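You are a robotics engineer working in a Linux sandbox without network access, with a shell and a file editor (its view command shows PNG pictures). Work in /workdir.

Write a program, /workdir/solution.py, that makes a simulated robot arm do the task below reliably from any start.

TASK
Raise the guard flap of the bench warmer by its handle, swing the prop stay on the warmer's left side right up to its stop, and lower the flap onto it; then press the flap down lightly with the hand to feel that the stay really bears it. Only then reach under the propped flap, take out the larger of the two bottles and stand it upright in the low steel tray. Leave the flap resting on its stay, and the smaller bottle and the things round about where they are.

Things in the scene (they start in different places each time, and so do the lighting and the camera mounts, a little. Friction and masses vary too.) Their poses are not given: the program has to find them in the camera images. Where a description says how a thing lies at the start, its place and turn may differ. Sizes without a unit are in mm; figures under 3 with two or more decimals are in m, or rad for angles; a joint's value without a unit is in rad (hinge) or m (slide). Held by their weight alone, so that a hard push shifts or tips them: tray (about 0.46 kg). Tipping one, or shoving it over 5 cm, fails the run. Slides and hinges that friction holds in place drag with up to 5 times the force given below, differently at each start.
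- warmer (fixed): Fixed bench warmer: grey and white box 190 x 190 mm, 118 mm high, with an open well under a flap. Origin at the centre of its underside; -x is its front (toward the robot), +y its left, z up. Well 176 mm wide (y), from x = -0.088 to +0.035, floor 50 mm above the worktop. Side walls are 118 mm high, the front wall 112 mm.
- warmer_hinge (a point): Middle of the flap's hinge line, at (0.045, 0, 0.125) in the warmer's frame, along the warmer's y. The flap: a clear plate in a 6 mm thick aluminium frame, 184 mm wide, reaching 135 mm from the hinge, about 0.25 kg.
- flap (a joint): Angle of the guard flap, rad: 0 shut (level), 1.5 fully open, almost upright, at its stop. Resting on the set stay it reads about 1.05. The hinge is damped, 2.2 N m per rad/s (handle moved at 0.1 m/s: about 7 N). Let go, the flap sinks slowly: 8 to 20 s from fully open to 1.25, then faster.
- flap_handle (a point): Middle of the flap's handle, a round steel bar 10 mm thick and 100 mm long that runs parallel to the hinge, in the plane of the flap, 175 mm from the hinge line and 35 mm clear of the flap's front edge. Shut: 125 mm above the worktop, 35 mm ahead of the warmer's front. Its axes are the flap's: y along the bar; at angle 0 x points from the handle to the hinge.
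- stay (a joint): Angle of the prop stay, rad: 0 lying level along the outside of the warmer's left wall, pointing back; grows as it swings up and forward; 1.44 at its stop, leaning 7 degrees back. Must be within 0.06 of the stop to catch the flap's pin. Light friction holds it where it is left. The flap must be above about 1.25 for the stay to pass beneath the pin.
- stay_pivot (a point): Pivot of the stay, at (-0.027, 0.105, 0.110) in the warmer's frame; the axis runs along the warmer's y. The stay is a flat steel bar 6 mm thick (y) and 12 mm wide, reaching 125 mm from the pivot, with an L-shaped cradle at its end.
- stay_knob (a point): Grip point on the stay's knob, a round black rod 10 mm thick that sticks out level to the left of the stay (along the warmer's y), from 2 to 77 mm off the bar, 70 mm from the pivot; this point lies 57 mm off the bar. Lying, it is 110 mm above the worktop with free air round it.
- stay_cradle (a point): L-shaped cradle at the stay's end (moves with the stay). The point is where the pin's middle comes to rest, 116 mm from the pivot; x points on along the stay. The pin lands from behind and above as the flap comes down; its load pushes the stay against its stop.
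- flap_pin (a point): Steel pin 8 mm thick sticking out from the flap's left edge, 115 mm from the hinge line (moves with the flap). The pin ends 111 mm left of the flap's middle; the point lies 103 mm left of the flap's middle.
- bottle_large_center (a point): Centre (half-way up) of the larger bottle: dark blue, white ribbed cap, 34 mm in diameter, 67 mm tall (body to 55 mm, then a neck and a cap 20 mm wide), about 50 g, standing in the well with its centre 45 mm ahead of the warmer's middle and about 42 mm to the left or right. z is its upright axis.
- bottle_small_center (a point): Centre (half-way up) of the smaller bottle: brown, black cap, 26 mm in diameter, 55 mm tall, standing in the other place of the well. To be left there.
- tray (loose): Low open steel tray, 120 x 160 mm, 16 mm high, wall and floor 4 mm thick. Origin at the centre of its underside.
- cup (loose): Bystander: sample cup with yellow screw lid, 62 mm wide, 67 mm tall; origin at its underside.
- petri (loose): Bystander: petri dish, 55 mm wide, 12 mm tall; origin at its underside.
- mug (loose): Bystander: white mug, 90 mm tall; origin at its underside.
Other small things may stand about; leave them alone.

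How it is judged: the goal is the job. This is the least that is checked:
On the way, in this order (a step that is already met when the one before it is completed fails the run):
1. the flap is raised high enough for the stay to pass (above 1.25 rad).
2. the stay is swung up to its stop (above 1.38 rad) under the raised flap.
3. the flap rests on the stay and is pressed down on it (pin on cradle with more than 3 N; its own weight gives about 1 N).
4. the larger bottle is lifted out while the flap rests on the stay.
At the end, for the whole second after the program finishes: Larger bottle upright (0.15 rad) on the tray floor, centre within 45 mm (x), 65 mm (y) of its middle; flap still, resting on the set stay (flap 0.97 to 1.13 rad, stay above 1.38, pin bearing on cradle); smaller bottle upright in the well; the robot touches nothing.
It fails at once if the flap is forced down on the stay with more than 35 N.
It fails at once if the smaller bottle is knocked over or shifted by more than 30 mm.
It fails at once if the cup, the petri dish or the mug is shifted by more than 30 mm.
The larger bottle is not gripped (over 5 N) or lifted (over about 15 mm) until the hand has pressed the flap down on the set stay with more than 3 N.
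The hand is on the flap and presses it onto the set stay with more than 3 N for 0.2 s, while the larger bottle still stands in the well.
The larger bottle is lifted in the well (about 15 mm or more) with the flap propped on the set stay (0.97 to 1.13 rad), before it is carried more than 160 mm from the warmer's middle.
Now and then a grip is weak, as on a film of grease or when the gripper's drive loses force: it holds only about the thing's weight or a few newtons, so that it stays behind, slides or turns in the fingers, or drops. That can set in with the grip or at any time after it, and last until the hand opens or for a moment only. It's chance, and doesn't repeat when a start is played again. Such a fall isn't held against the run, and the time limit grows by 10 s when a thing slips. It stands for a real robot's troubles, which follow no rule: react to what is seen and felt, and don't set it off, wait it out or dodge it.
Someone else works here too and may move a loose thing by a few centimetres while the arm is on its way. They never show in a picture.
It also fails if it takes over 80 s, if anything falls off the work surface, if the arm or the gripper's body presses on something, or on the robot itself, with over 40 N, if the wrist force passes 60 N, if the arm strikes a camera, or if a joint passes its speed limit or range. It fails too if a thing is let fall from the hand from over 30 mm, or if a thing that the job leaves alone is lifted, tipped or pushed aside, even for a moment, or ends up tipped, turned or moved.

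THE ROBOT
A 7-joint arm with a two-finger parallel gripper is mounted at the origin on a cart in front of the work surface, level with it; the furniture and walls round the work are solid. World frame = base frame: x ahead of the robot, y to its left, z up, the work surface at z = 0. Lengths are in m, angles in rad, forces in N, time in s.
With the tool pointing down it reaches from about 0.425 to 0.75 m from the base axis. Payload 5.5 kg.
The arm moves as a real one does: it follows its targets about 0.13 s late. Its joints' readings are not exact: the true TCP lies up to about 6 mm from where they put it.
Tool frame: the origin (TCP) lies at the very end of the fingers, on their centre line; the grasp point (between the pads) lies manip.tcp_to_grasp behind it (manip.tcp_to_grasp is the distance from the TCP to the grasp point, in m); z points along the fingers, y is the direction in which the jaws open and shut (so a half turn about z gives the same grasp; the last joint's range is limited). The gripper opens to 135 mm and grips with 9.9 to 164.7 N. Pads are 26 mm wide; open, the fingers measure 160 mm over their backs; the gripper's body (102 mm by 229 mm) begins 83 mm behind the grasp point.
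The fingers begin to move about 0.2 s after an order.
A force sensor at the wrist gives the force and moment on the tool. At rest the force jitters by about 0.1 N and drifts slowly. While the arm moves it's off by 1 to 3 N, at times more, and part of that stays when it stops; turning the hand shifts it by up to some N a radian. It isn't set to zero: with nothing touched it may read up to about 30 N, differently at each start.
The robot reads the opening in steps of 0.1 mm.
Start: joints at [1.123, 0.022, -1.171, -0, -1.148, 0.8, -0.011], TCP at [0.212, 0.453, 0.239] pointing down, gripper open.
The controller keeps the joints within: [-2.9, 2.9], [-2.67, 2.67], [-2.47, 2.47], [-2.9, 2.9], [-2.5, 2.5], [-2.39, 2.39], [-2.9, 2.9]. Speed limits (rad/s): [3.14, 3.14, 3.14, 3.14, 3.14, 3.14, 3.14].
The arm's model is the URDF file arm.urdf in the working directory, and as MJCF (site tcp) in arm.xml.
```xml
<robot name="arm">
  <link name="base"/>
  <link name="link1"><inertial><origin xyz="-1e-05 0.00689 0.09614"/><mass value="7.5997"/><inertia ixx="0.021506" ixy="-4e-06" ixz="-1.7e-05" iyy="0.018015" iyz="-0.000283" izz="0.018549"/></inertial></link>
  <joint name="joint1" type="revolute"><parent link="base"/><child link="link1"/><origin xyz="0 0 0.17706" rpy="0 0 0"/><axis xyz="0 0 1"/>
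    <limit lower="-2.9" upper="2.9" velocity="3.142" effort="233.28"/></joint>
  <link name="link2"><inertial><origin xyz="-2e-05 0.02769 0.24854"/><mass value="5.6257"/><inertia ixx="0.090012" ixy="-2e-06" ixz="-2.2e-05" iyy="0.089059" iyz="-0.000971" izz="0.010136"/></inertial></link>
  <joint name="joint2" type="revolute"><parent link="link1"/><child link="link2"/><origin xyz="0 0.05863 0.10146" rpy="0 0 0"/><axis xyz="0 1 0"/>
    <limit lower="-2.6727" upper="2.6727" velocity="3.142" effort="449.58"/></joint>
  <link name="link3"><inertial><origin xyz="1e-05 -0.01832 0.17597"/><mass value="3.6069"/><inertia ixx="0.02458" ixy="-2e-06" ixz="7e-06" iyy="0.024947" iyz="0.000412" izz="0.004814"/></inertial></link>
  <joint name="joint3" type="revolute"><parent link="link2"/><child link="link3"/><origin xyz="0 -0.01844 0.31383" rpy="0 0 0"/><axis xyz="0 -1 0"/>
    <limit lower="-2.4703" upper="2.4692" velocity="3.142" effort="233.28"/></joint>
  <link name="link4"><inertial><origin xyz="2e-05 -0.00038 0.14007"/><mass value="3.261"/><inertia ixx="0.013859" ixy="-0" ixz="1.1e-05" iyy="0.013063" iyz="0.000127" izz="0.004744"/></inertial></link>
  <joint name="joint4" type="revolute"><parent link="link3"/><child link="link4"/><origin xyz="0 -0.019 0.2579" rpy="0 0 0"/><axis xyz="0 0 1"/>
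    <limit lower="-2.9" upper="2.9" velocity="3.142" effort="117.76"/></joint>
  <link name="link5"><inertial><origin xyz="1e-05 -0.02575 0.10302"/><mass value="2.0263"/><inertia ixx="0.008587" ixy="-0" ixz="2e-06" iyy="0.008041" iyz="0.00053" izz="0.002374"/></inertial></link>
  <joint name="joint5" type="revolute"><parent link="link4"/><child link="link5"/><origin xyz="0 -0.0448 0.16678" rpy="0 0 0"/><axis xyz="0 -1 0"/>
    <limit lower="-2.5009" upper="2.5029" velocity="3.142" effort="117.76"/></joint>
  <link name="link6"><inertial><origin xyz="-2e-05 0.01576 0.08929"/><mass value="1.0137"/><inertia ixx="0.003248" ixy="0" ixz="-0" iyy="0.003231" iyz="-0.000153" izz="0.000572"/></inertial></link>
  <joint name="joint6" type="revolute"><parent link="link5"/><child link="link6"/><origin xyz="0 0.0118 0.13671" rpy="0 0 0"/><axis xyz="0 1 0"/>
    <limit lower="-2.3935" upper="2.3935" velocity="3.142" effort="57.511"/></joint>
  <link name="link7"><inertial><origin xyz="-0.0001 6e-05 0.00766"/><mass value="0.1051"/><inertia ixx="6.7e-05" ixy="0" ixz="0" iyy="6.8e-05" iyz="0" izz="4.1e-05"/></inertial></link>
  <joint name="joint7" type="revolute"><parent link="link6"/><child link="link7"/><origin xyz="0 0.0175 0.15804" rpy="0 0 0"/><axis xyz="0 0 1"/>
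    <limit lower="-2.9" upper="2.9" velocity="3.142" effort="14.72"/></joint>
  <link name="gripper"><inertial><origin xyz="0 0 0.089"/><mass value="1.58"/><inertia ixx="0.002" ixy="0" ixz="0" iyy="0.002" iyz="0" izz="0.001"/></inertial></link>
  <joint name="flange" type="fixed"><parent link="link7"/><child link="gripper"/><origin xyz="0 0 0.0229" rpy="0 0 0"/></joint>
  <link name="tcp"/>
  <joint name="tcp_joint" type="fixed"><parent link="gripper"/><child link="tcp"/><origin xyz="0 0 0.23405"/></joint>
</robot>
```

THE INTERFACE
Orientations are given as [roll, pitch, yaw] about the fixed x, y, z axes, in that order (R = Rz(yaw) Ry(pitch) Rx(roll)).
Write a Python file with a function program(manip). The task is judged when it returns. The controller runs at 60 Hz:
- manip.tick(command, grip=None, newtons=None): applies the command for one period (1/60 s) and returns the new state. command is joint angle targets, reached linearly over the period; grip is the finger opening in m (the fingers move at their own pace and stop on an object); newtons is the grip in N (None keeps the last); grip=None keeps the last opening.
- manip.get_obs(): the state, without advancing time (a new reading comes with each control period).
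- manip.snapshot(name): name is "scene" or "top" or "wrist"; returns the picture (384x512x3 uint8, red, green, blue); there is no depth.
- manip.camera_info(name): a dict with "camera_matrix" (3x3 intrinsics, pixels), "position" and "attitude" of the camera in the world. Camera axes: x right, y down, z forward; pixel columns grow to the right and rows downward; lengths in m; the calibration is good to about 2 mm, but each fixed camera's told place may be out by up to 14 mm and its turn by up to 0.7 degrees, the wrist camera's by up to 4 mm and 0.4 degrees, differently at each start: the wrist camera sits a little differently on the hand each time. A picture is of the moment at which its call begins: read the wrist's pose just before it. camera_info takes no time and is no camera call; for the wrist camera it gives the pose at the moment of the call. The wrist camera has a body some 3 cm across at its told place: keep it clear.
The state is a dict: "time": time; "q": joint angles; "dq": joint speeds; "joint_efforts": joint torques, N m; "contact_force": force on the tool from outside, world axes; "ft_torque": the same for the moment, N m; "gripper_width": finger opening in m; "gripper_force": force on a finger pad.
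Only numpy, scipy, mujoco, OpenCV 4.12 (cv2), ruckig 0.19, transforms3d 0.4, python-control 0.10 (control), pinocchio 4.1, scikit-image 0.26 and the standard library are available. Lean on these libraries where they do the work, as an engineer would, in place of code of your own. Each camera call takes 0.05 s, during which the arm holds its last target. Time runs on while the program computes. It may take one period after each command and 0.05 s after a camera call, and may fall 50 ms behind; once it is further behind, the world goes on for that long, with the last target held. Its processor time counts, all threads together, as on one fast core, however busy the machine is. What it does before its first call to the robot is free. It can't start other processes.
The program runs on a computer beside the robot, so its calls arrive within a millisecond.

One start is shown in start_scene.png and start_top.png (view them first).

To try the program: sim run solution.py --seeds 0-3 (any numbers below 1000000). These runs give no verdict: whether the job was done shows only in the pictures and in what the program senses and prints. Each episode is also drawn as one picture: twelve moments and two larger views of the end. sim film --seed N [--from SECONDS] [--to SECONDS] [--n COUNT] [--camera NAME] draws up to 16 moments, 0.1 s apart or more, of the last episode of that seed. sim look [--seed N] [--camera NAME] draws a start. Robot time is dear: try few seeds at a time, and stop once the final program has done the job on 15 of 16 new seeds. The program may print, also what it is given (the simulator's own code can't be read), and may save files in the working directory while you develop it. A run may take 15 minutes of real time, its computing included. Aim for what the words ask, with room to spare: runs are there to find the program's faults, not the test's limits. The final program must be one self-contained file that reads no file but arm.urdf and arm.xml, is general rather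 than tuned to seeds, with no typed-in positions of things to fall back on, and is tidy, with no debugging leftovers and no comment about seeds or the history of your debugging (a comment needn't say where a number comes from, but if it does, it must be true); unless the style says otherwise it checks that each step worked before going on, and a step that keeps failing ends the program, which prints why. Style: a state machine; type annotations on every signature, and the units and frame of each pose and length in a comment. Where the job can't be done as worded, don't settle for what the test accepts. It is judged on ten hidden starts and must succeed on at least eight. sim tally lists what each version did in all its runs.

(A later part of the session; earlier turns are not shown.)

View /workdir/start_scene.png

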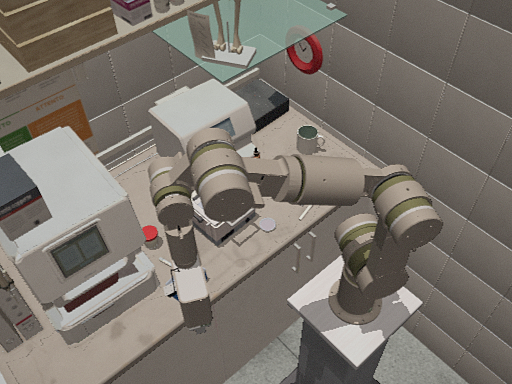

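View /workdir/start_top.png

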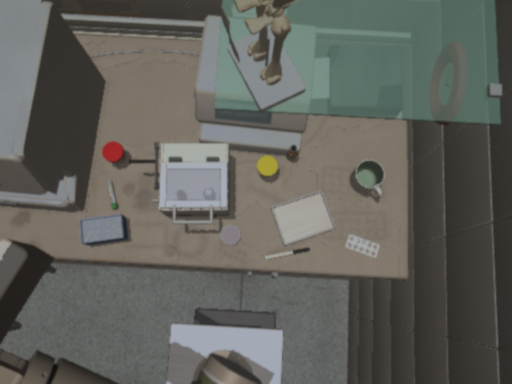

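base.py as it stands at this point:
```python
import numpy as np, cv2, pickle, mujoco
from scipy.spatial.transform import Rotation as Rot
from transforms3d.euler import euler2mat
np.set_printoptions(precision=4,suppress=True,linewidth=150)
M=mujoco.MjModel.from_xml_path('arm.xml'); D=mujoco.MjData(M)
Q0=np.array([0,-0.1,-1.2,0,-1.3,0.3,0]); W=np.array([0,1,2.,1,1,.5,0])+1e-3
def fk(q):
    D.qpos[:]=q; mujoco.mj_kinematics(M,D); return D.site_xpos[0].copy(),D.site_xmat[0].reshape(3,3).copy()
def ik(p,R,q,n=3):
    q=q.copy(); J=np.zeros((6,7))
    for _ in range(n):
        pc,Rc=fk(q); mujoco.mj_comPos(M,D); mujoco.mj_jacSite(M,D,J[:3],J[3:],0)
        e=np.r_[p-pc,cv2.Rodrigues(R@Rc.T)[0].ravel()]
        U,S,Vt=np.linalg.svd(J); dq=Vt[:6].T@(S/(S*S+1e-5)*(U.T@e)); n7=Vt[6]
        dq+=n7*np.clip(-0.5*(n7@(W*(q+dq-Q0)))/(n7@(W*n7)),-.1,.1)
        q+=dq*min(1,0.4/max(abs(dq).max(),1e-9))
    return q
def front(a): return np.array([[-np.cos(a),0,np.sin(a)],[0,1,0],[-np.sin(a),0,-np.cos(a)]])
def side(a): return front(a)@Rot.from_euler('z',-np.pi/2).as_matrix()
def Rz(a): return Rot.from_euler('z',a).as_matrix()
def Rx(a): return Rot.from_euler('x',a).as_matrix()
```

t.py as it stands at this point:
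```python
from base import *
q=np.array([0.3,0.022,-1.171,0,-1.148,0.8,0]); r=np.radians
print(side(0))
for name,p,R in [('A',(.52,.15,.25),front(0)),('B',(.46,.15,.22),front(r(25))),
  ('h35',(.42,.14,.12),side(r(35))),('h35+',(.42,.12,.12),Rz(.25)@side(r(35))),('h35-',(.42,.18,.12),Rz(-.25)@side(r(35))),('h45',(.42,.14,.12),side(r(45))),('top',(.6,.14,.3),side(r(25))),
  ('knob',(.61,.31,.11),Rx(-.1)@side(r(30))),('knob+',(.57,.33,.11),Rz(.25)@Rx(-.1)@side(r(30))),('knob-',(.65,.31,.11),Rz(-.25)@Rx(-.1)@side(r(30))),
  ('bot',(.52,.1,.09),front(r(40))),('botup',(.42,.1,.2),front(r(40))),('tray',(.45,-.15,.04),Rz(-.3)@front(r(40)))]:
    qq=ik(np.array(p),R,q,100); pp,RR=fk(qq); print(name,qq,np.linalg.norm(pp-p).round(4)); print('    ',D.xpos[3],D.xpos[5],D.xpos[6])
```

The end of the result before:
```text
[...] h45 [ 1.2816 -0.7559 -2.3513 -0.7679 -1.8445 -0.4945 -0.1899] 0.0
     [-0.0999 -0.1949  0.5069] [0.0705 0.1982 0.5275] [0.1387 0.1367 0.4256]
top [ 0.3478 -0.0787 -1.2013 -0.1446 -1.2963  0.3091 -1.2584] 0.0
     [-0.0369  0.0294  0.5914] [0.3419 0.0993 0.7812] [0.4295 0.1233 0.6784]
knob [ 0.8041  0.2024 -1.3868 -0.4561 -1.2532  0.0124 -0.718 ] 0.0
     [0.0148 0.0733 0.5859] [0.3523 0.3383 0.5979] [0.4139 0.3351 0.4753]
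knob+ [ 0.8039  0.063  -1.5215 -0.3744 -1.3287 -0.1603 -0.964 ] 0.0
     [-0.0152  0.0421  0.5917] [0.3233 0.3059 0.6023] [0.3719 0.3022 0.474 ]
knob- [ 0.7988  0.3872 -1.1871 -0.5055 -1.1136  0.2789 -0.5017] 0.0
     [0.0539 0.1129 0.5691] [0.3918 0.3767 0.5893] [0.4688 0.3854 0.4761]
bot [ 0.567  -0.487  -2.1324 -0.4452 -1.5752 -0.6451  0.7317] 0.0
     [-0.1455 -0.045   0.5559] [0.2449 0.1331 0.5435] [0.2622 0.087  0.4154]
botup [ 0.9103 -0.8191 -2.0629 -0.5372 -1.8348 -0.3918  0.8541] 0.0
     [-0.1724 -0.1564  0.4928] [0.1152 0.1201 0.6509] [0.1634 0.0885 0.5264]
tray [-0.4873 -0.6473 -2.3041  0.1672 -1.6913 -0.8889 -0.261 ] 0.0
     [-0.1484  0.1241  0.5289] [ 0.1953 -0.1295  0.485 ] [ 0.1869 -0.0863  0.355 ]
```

```bash
cd /workdir; cat base.py > p1.py; cat >> p1.py <<'E'
import time
def program(manip):
    r=np.radians; rec=[]; log=[]
    S={'q':np.array(manip.get_obs()['q'])}
    def snap(n):
        o=manip.get_obs(); c=manip.camera_info(n); im=manip.snapshot(n); rec.append((n,o,c,im))
        if n=='wrist':
            p,R=fk(o['q']); print(R.T@(c['position']-p),cv2.Rodrigues(R.T@euler2mat(*c['attitude']))[0].ravel(),o['contact_force'],o['q']-S['q'])
    def move(p,R,T,g=None):
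        p0,R0=fk(S['q']); rv=cv2.Rodrigues(R@R0.T)[0]; n=int(T*60)
        for i in range(1,n+31):
            s=min(i/n,1); s=s**3*(10-15*s+6*s*s)
            S['q']=ik(p0+s*(np.array(p)-p0),cv2.Rodrigues(rv*s)[0]@R0,S['q'],2); o=manip.tick(S['q'],grip=g); log.append((S['q'],o))
    snap('top'); snap('scene'); snap('wrist')
    move((.52,.14,.22),front(0),2.5); snap('wrist'); snap('scene')
    move((.47,.14,.20),front(r(25)),1.5,.05); snap('wrist')
    move((.50,.16,.20),side(r(15)),2,.03); snap('wrist'); snap('scene')
    move((.45,.15,.19),side(r(35)),1.2,.0); snap('wrist')
    move((.52,.28,.22),Rx(-.1)@side(r(25)),1.5,.03); snap('wrist'); snap('scene')
    move((.48,-.13,.17),Rz(-.3)@front(r(20)),3,.135); snap('wrist'); snap('scene')
    pickle.dump((rec,log),open(f'd/s{time.time():.0f}.pkl','wb'))
E
sim run p1.py --seeds 0-2; ls d pics
```

```text
seed 0: ran (16.65 s)
  peaks (forces smoothed over 0.04 s; joint_speed as a share of its limit): {'wrist_N': 1.97, 'joint_speed': 0.49}
  printed:
    [ 0.0874 -0.0234 -0.1954] [-0.2224 -0.2223  1.5599] [  9.1517  17.9343 -30.1405] [ 0. -0. -0.  0.  0.  0. -0.]
    [ 0.0874 -0.0234 -0.1954] [-0.2224 -0.2223  1.5599] [ 10.0436  17.3034 -30.4553] [ 0.0001 -0.      0.      0.0001 -0.0001 -0.0001  0.    ]
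    [ 0.0874 -0.0234 -0.1954] [-0.2224 -0.2223  1.5599] [  9.925   17.0072 -29.7308] [-0.0001  0.0002  0.0003  0.0002  0.0002  0.0004  0.    ]
    [ 0.0874 -0.0234 -0.1954] [-0.2224 -0.2223  1.5599] [  8.8855  18.1467 -30.2972] [-0.     -0.0002 -0.0003  0.0001 -0.0003 -0.0007  0.0001]
    [ 0.0874 -0.0234 -0.1954] [-0.2224 -0.2223  1.5599] [  9.0072  17.9996 -30.1176] [-0.0002  0.0004  0.0004  0.0002  0.0004  0.0006 -0.0003]
    [ 0.0874 -0.0234 -0.1954] [-0.2224 -0.2223  1.5599] [  8.7253  18.0534 -30.1755] [ 0.     -0.0002 -0.0002 -0.0005 -0.0002 -0.0003  0.0003]
    [ 0.0874 -0.0234 -0.1954] [-0.2224 -0.2223  1.5599] [  9.9898  17.0859 -29.6623] [ 0.0001 -0.     -0.0001 -0.     -0.0001 -0.0016 -0.    ]
seed 1: ran (16.65 s)
  peaks (forces smoothed over 0.04 s; joint_speed as a share of its limit): {'wrist_N': 1.96, 'joint_speed': 0.49}
  printed:
    [ 0.0874 -0.0234 -0.1954] [-0.2224 -0.2223  1.5599] [  2.9022 -16.893   -7.7488] [ 0.  0.  0. -0. -0. -0.  0.]
    [ 0.0874 -0.0234 -0.1954] [-0.2224 -0.2223  1.5599] [  2.005  -16.743   -7.7272] [ 0.0001 -0.     -0.      0.0001 -0.0001 -0.0001  0.    ]
    [ 0.0874 -0.0234 -0.1954] [-0.2224 -0.2223  1.5599] [  1.8555 -16.8785  -7.9611] [-0.0001  0.0002  0.0003  0.0002  0.0002  0.0004  0.    ]
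    [ 0.0874 -0.0233 -0.1954] [-0.2224 -0.2223  1.5599] [  2.6625 -16.6732  -7.3588] [-0.     -0.0002 -0.0003  0.0001 -0.0003 -0.0007  0.0001]
    [ 0.0874 -0.0234 -0.1954] [-0.2224 -0.2223  1.5599] [  2.7728 -16.475   -7.3904] [-0.0002  0.0004  0.0004  0.0002  0.0004  0.0006 -0.0003]
    [ 0.0874 -0.0234 -0.1954] [-0.2224 -0.2223  1.5599] [  2.8321 -16.7264  -7.4961] [ 0.0001 -0.0002 -0.0002 -0.0005 -0.0002 -0.0003  0.0003]
    [ 0.0874 -0.0234 -0.1954] [-0.2224 -0.2223  1.5599] [  1.667  -16.5874  -8.0336] [ 0.0001 -0.     -0.0001 -0.     -0.0001 -0.0015 -0.    ]
seed 2: ran (16.65 s)
  peaks (forces smoothed over 0.04 s; joint_speed as a share of its limit): {'wrist_N': 1.95, 'joint_speed': 0.49}; upsets: ['tray was moved 19 mm at 13.8 s']
  printed:
    [ 0.0874 -0.0233 -0.1954] [-0.2224 -0.2223  1.5599] [ -0.6384  -6.6981 -25.9184] [-0.  0. -0. -0.  0. -0. -0.]
    [ 0.0874 -0.0233 -0.1954] [-0.2224 -0.2223  1.5599] [ -0.7389  -6.8411 -25.6953] [ 0.0001 -0.     -0.      0.0001 -0.0001 -0.0001 -0.    ]
    [ 0.0874 -0.0233 -0.1954] [-0.2224 -0.2223  1.5599] [ -0.8144  -6.855  -25.765 ] [-0.0001  0.0002  0.0002  0.0002  0.0003  0.0004  0.    ]
    [ 0.0874 -0.0233 -0.1954] [-0.2224 -0.2223  1.5599] [ -0.8499  -6.6722 -25.722 ] [-0.     -0.0002 -0.0003  0.0001 -0.0003 -0.0006  0.0001]
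    [ 0.0874 -0.0233 -0.1954] [-0.2224 -0.2223  1.5599] [ -0.6412  -6.7915 -25.6386] [-0.0002  0.0004  0.0004  0.0002  0.0004  0.0006 -0.0003]
    [ 0.0874 -0.0233 -0.1954] [-0.2224 -0.2224  1.5599] [ -0.7889  -6.8262 -25.5626] [ 0.     -0.0001 -0.0002 -0.0005 -0.0003 -0.0003  0.0003]
    [ 0.0874 -0.0233 -0.1954] [-0.2224 -0.2223  1.5599] [ -1.1932  -6.6744 -25.9485] [ 0.0001 -0.     -0.0001 -0.     -0.0001 -0.0015 -0.    ]
seed 0 drawn, picture: /workdir/pics/film_4_0.png
seed 1 drawn, picture: /workdir/pics/film_4_1.png
seed 2 drawn, picture: /workdir/pics/film_4_2.png
3 run
d:
s1799223792.pkl

pics:
film_4_0.png
film_4_1.png
film_4_2.png
look_1.png
look_2.png
look_3.png
look_4.png
look_5.png
```

```bash
cd /workdir; python -c "
import pickle,cv2,numpy as np,glob
rec,log=pickle.load(open(glob.glob('d/*.pkl')[0],'rb'))
w=[r[3][...,::-1] for r in rec if r[0]=='wrist'][1:]
u=lambda i:cv2.resize(i,None,fx=2,fy=2,interpolation=cv2.INTER_CUBIC)
cv2.imwrite('m.png',np.vstack([np.hstack([u(w[0]),u(w[1])]),np.hstack([u(w[2]),u(w[3])])]))
s=[r[3][...,::-1] for r in rec if r[0]=='scene']
cv2.imwrite('m2.png',np.vstack([np.hstack([u(w[4]),u(w[5])]),np.hstack([u(s[3]),u(s[4])])]))
print(rec[1][2],rec[0][2])
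"
```

View /workdir/m.png

View /workdir/m2.png

View /workdir/pics/film_4_1.png

```text
{'camera_matrix': array([[519.77541878,   0.        , 254.88079886],
       [  0.        , 519.77541878, 188.37176432],
       [  0.        ,   0.        ,   1.        ]]), 'position': array([-0.4063461 ,  0.74807984,  1.47620539]), 'attitude': array([-2.42571691,  0.00469983, -2.28786304])} {'camera_matrix': array([[489.02814421,   0.        , 251.35833874],
       [  0.        , 489.02814421, 194.03182444],
       [  0.        ,   0.        ,   1.        ]]), 'position': array([ 0.25477103, -0.04125398,  1.44532515]), 'attitude': array([-2.94643939,  0.01056267, -1.60098817])}
```

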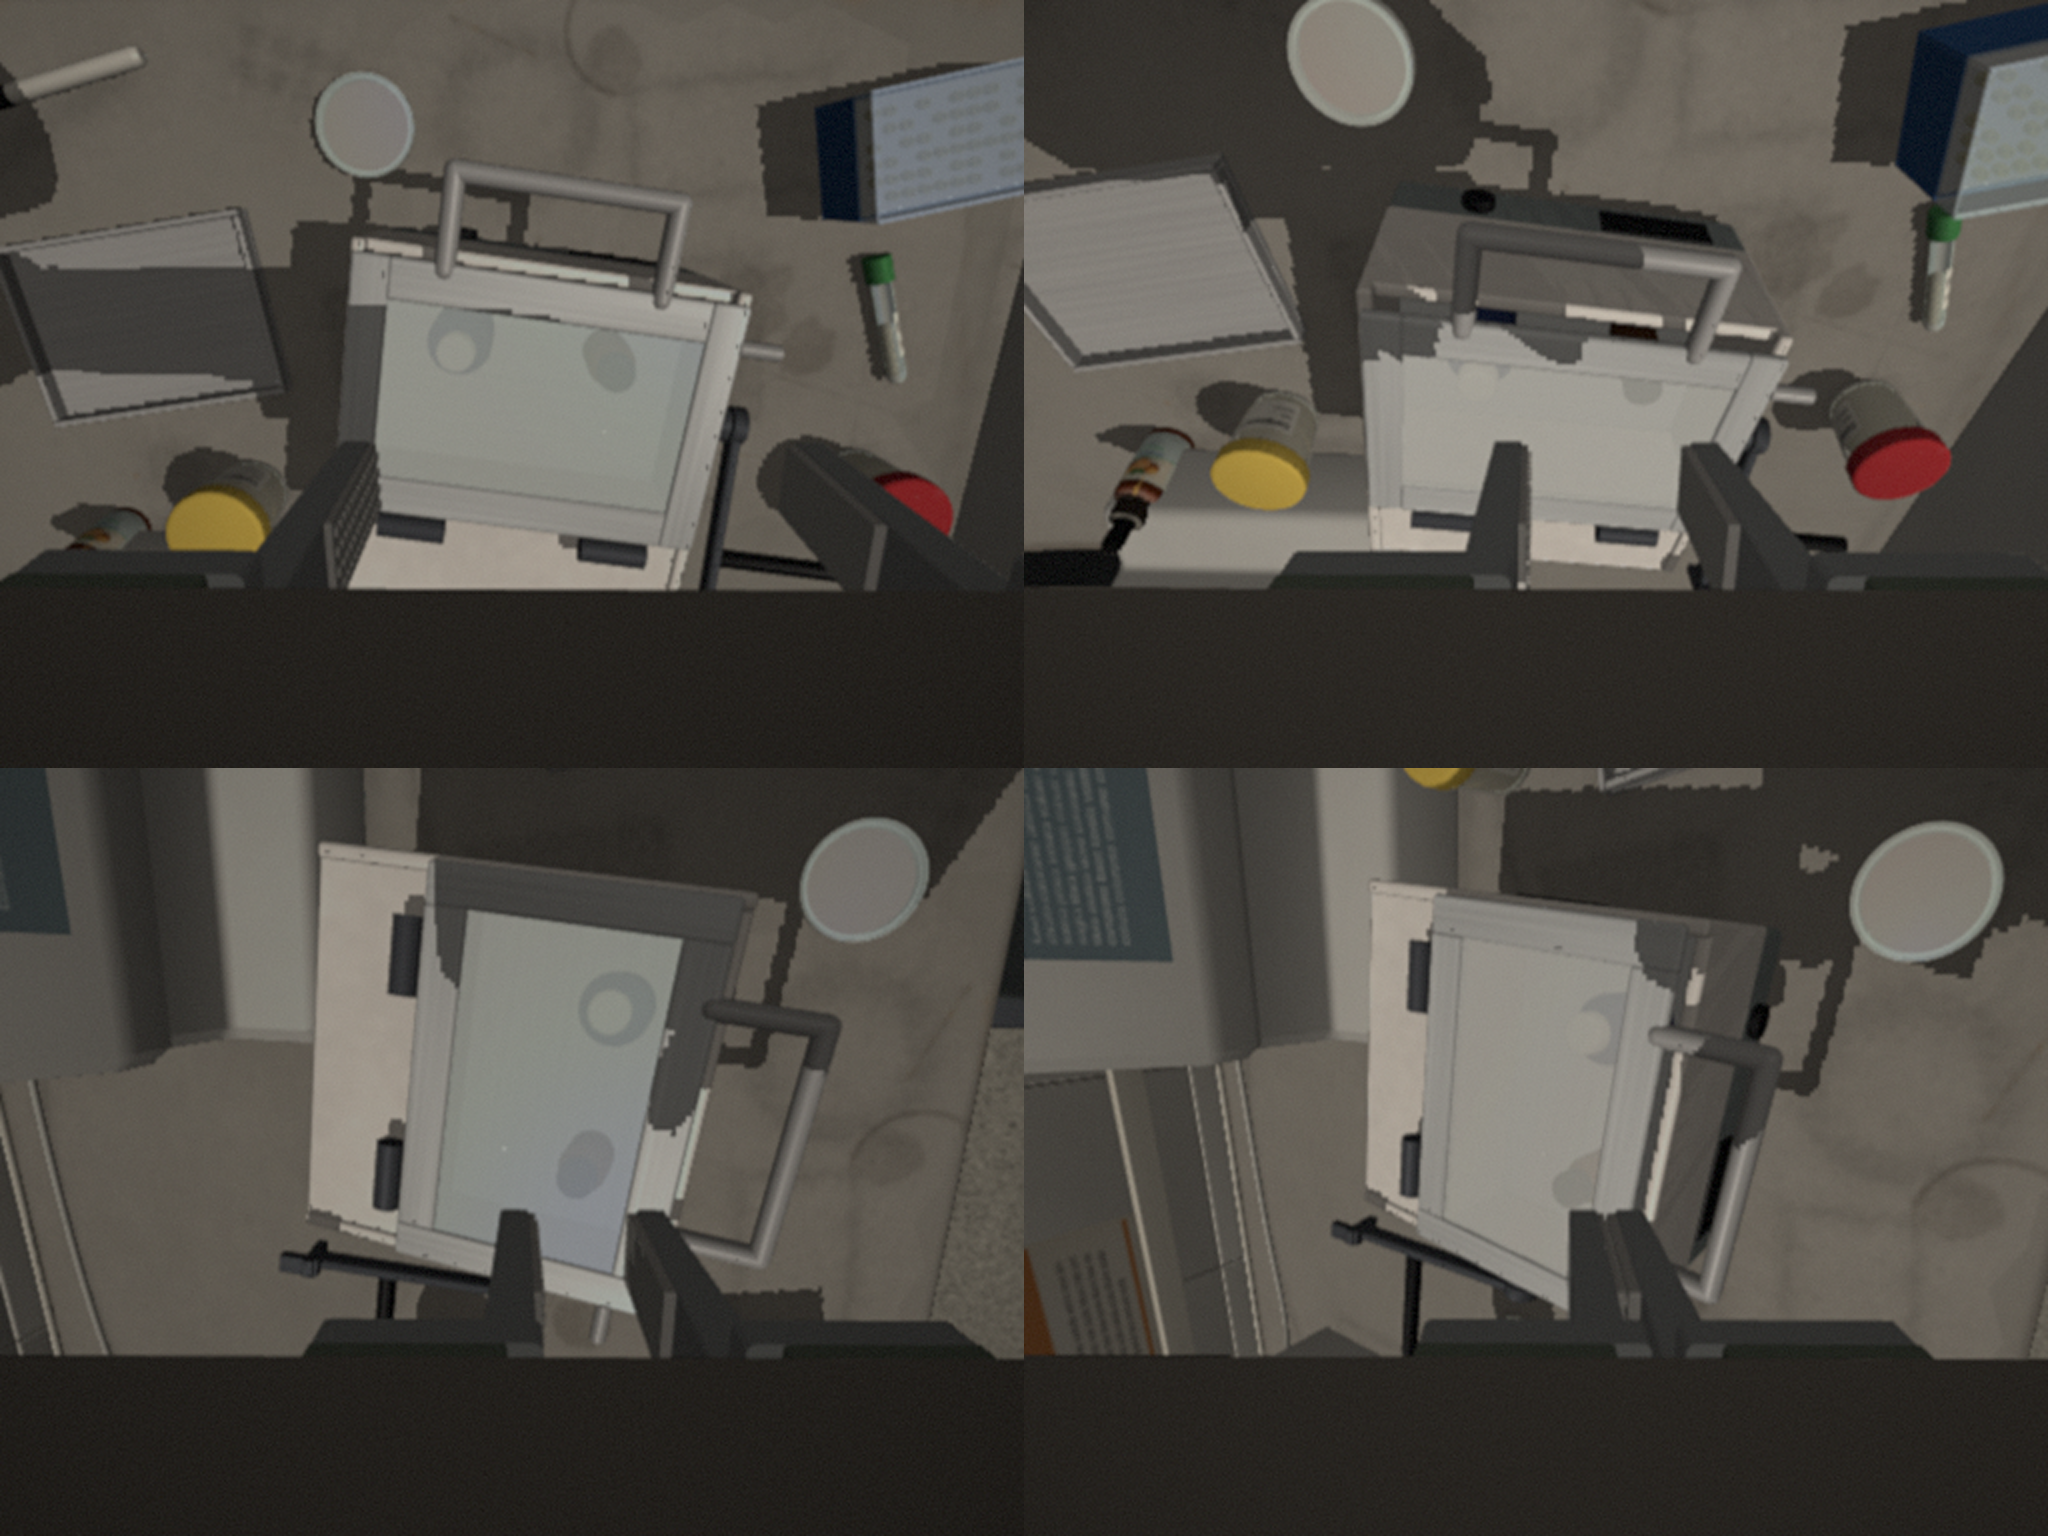

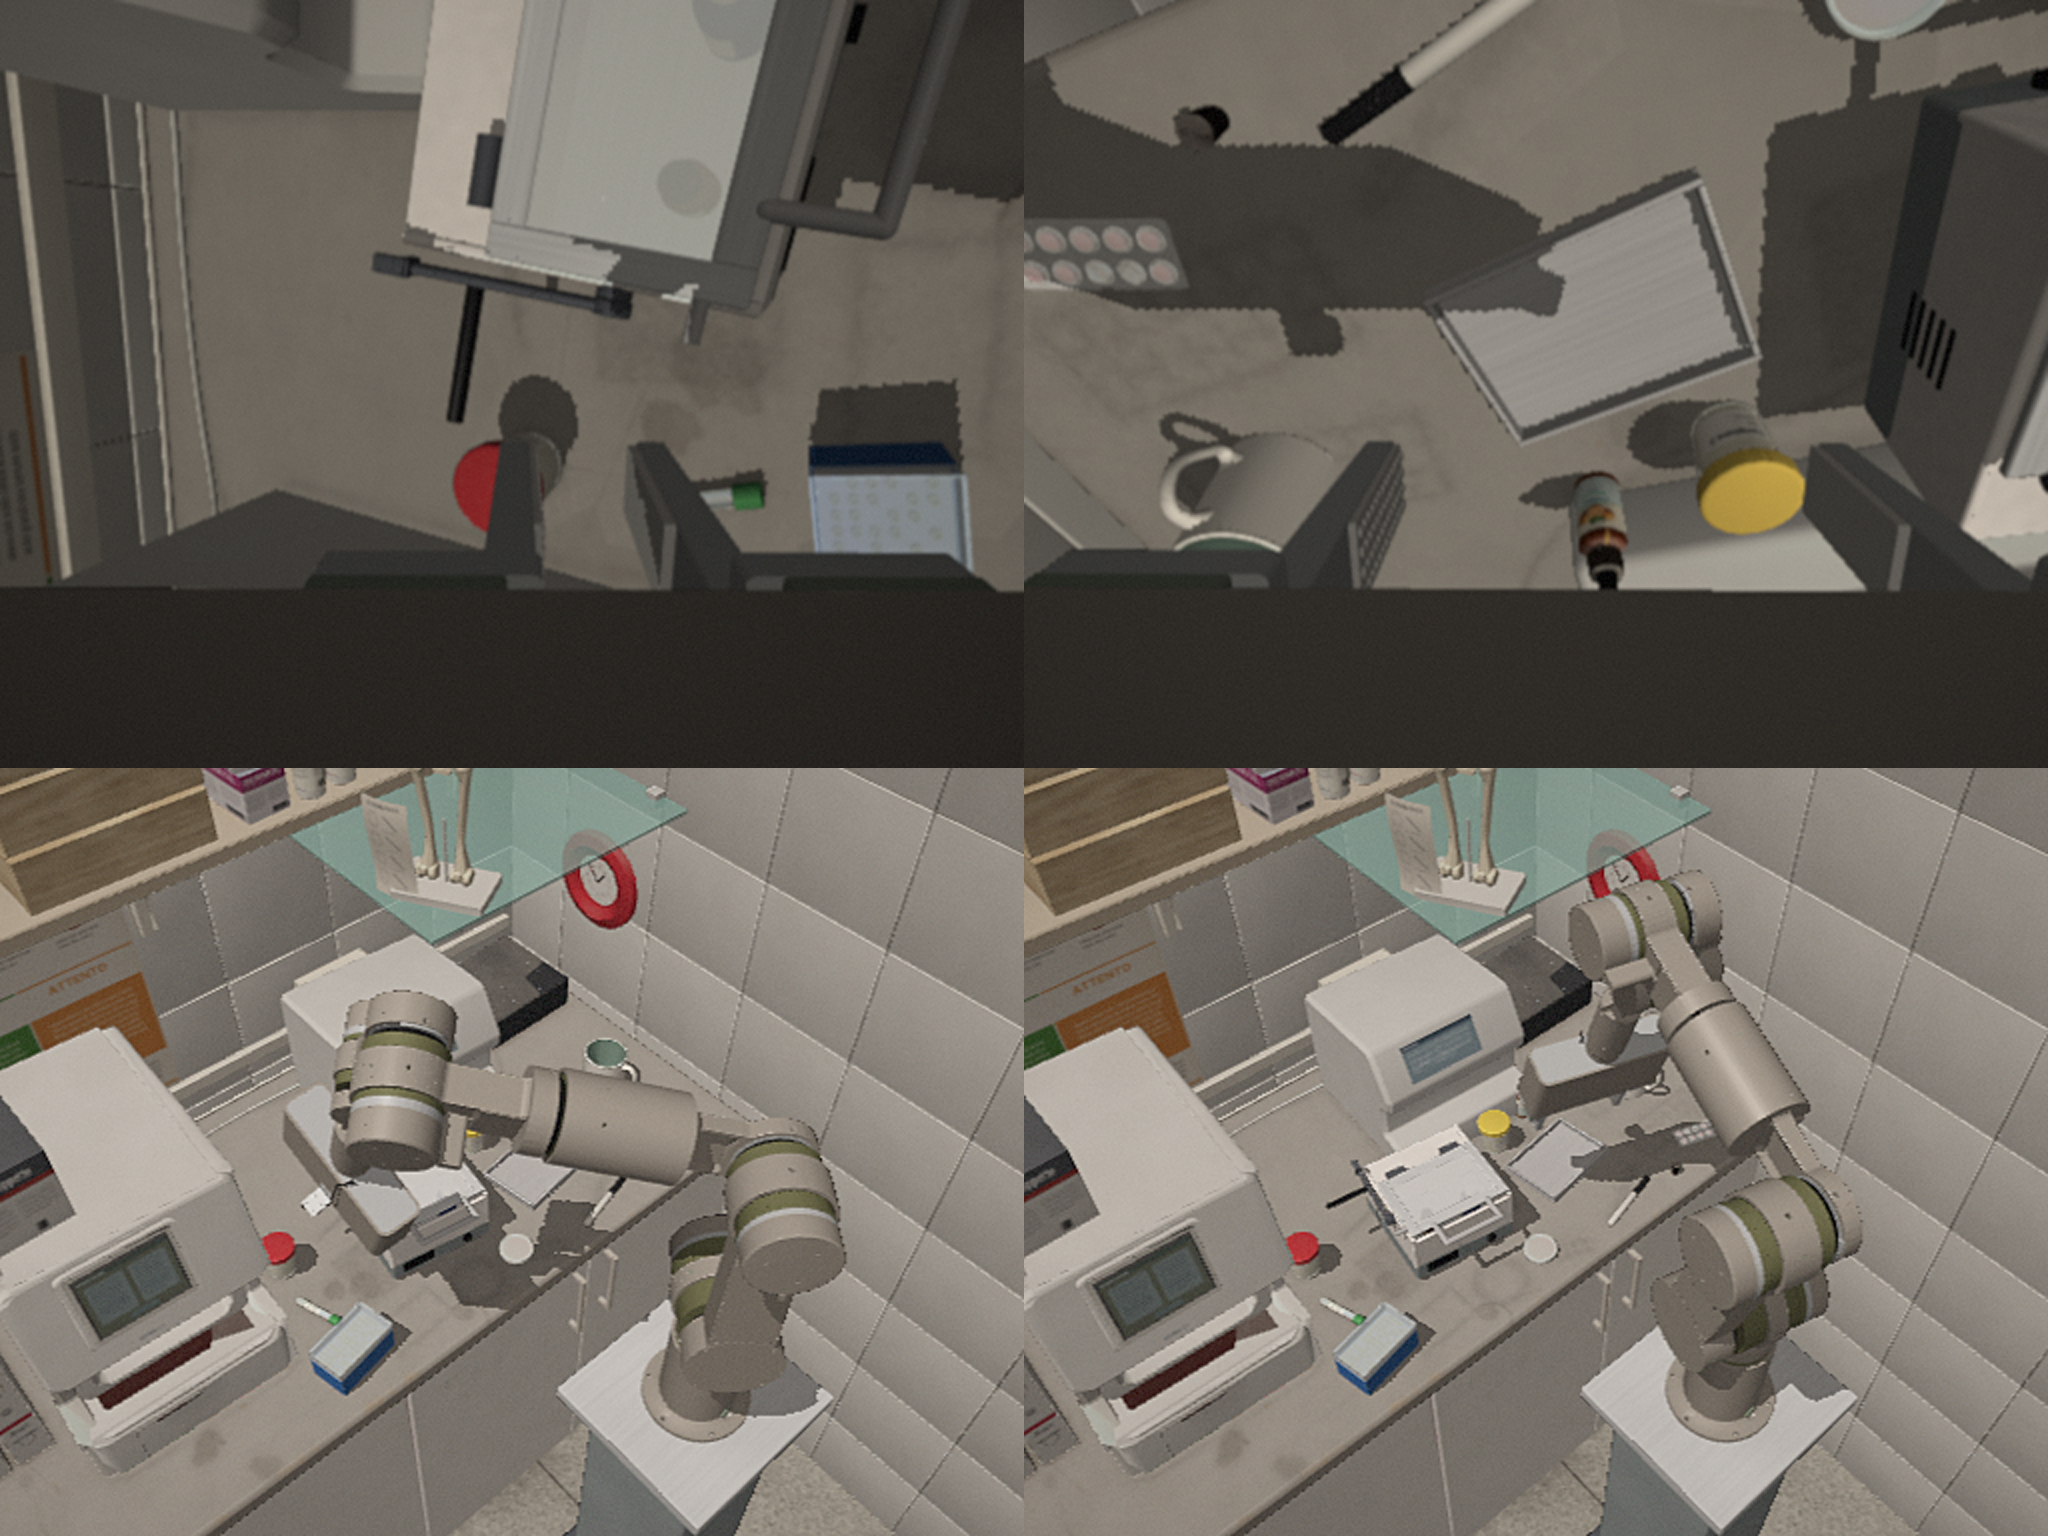

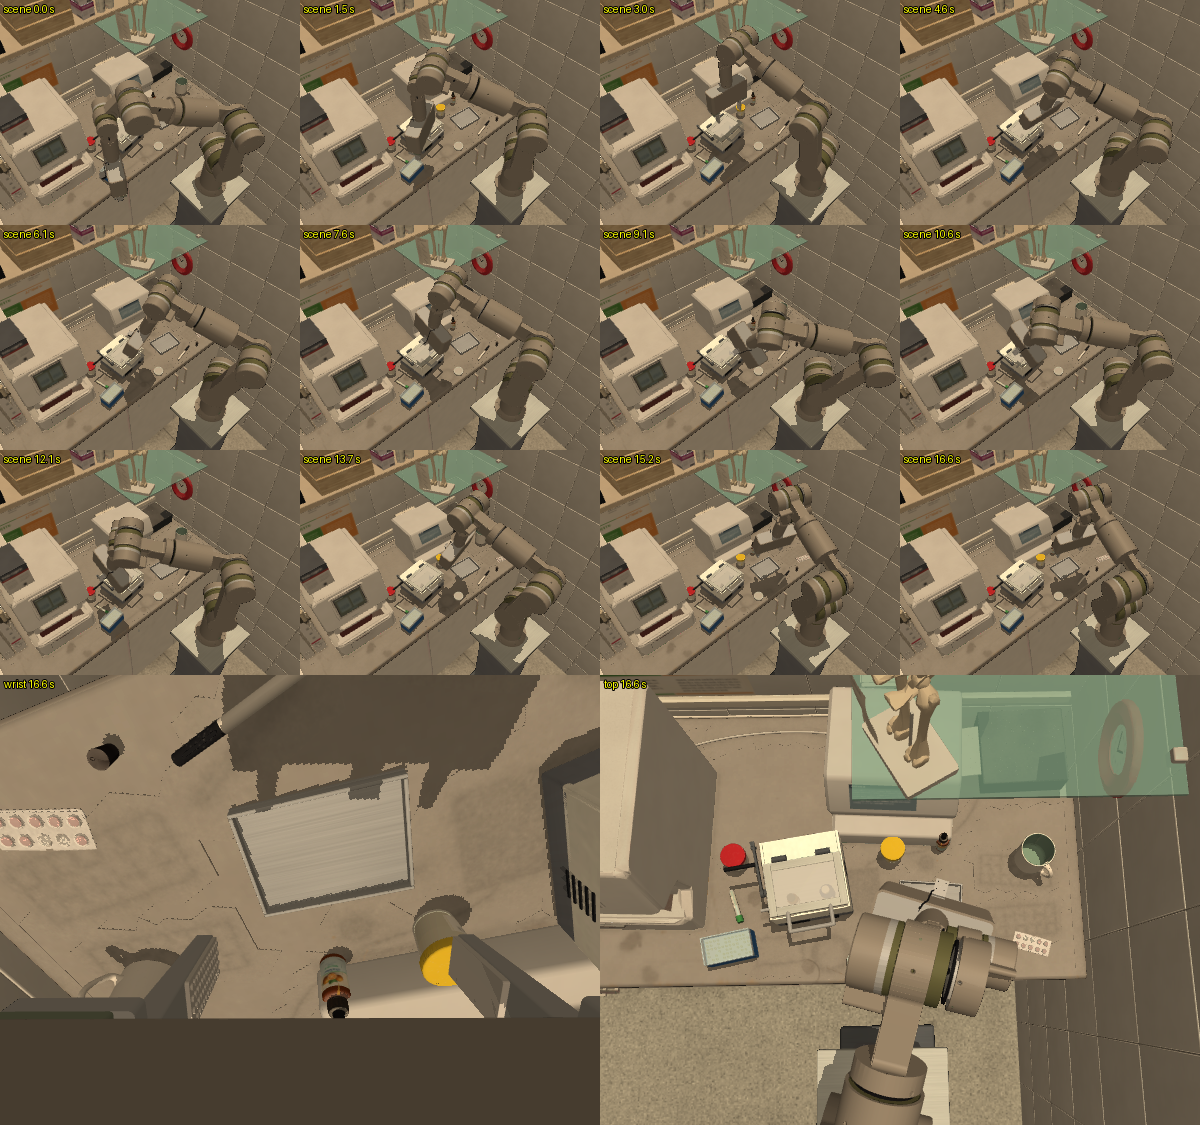

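```bash
cd /workdir; mv d/s1799223792.pkl d/survey2.pkl; cat > t.py <<'E'
from base import *
rec,log=pickle.load(open('d/survey2.pkl','rb'))
def ray(c,uv): return c['position'],euler2mat(*c['attitude'])@np.linalg.solve(c['camera_matrix'],[*uv,1])
def tri(*rs):
    A=0;b=0
    for o,d in rs:
        d=d/np.linalg.norm(d);P=np.eye(3)-np.outer(d,d);A=A+P;b=b+P@o
    return np.linalg.solve(A,b)
def plane(c,uv,z): o,d=ray(c,uv); return o+d*(z-o[2])/d[2]
top=rec[0];sc=rec[1]
cv2.imwrite('m.png',np.hstack([cv2.resize(r[3][...,::-1],None,fx=2,fy=2) for r in (top,sc)]))
w=[r for r in rec if r[0]=='wrist'][1:]
a=plane(w[0][2],(455/2,170/2),.125);b=plane(w[0][2],(682/2,207/2),.125);print(a,b)
yaw=np.arctan2(-(b-a)[0],(b-a)[1]);c=(a+b)/2+Rz(yaw)@[.13,0,0];print(c,yaw)
outs=[]
for r in (w[0],w[2],w[3],w[4]):
    X,Y=np.meshgrid(np.arange(.15,-.16,-.0004),np.arange(.2,-.12,-.0004),indexing='ij')
    P=np.stack([X,Y,0*X],-1)@Rz(yaw).T+c+[0,0,.002]
    u=(P-r[2]['position'])@euler2mat(*r[2]['attitude'])@r[2]['camera_matrix'].T
    im=cv2.remap(r[3][...,::-1],(u[...,0]/u[...,2]).astype('f4'),(u[...,1]/u[...,2]).astype('f4'),cv2.INTER_CUBIC)
    im=cv2.convertScaleAbs(im,alpha=1.3)
    for i in range(0,800,25):
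      for j in range(0,800,25): cv2.circle(im,(i,j),1,(0,0,255) if i!=500 and j!=375 else (0,255,0),-1)
    outs.append(im)
cv2.imwrite('m2.png',np.vstack([np.hstack(outs[:2]),np.hstack(outs[2:])]))
qt=np.array([l[0] for l in log]);q=np.array([l[1]['q'] for l in log]);F=np.array([l[1]['contact_force'] for l in log]);g=np.array([l[1]['gripper_width'] for l in log])
import matplotlib.pyplot as plt
f,ax=plt.subplots(3,figsize=(12,9));ax[0].plot(F-F[0]);ax[1].plot(g);ax[2].plot(q[8:]-qt[:-8]);plt.savefig('m3.png')
for k in range(5,11):print(k,np.abs(q[k:]-qt[:-k]).mean(0))
E
python t.py
```

View /workdir/m.png

View /workdir/m2.png

View /workdir/m3.png

```text
[0.422  0.0929 0.125 ] [0.4377 0.1939 0.125 ]
[0.5583 0.1234 0.125 ] -0.15458621472841974
5 [0.009  0.0106 0.0107 0.005  0.0075 0.0124 0.0106]
6 [0.0058 0.0079 0.0079 0.0038 0.0056 0.0092 0.0066]
7 [0.0027 0.0051 0.0051 0.0026 0.0037 0.0061 0.0028]
8 [0.0025 0.003  0.0031 0.0021 0.0022 0.0038 0.0027]
9 [0.0048 0.0036 0.0038 0.0026 0.0026 0.0044 0.0061]
10 [0.0077 0.0053 0.0054 0.0034 0.0036 0.0061 0.0099]
```

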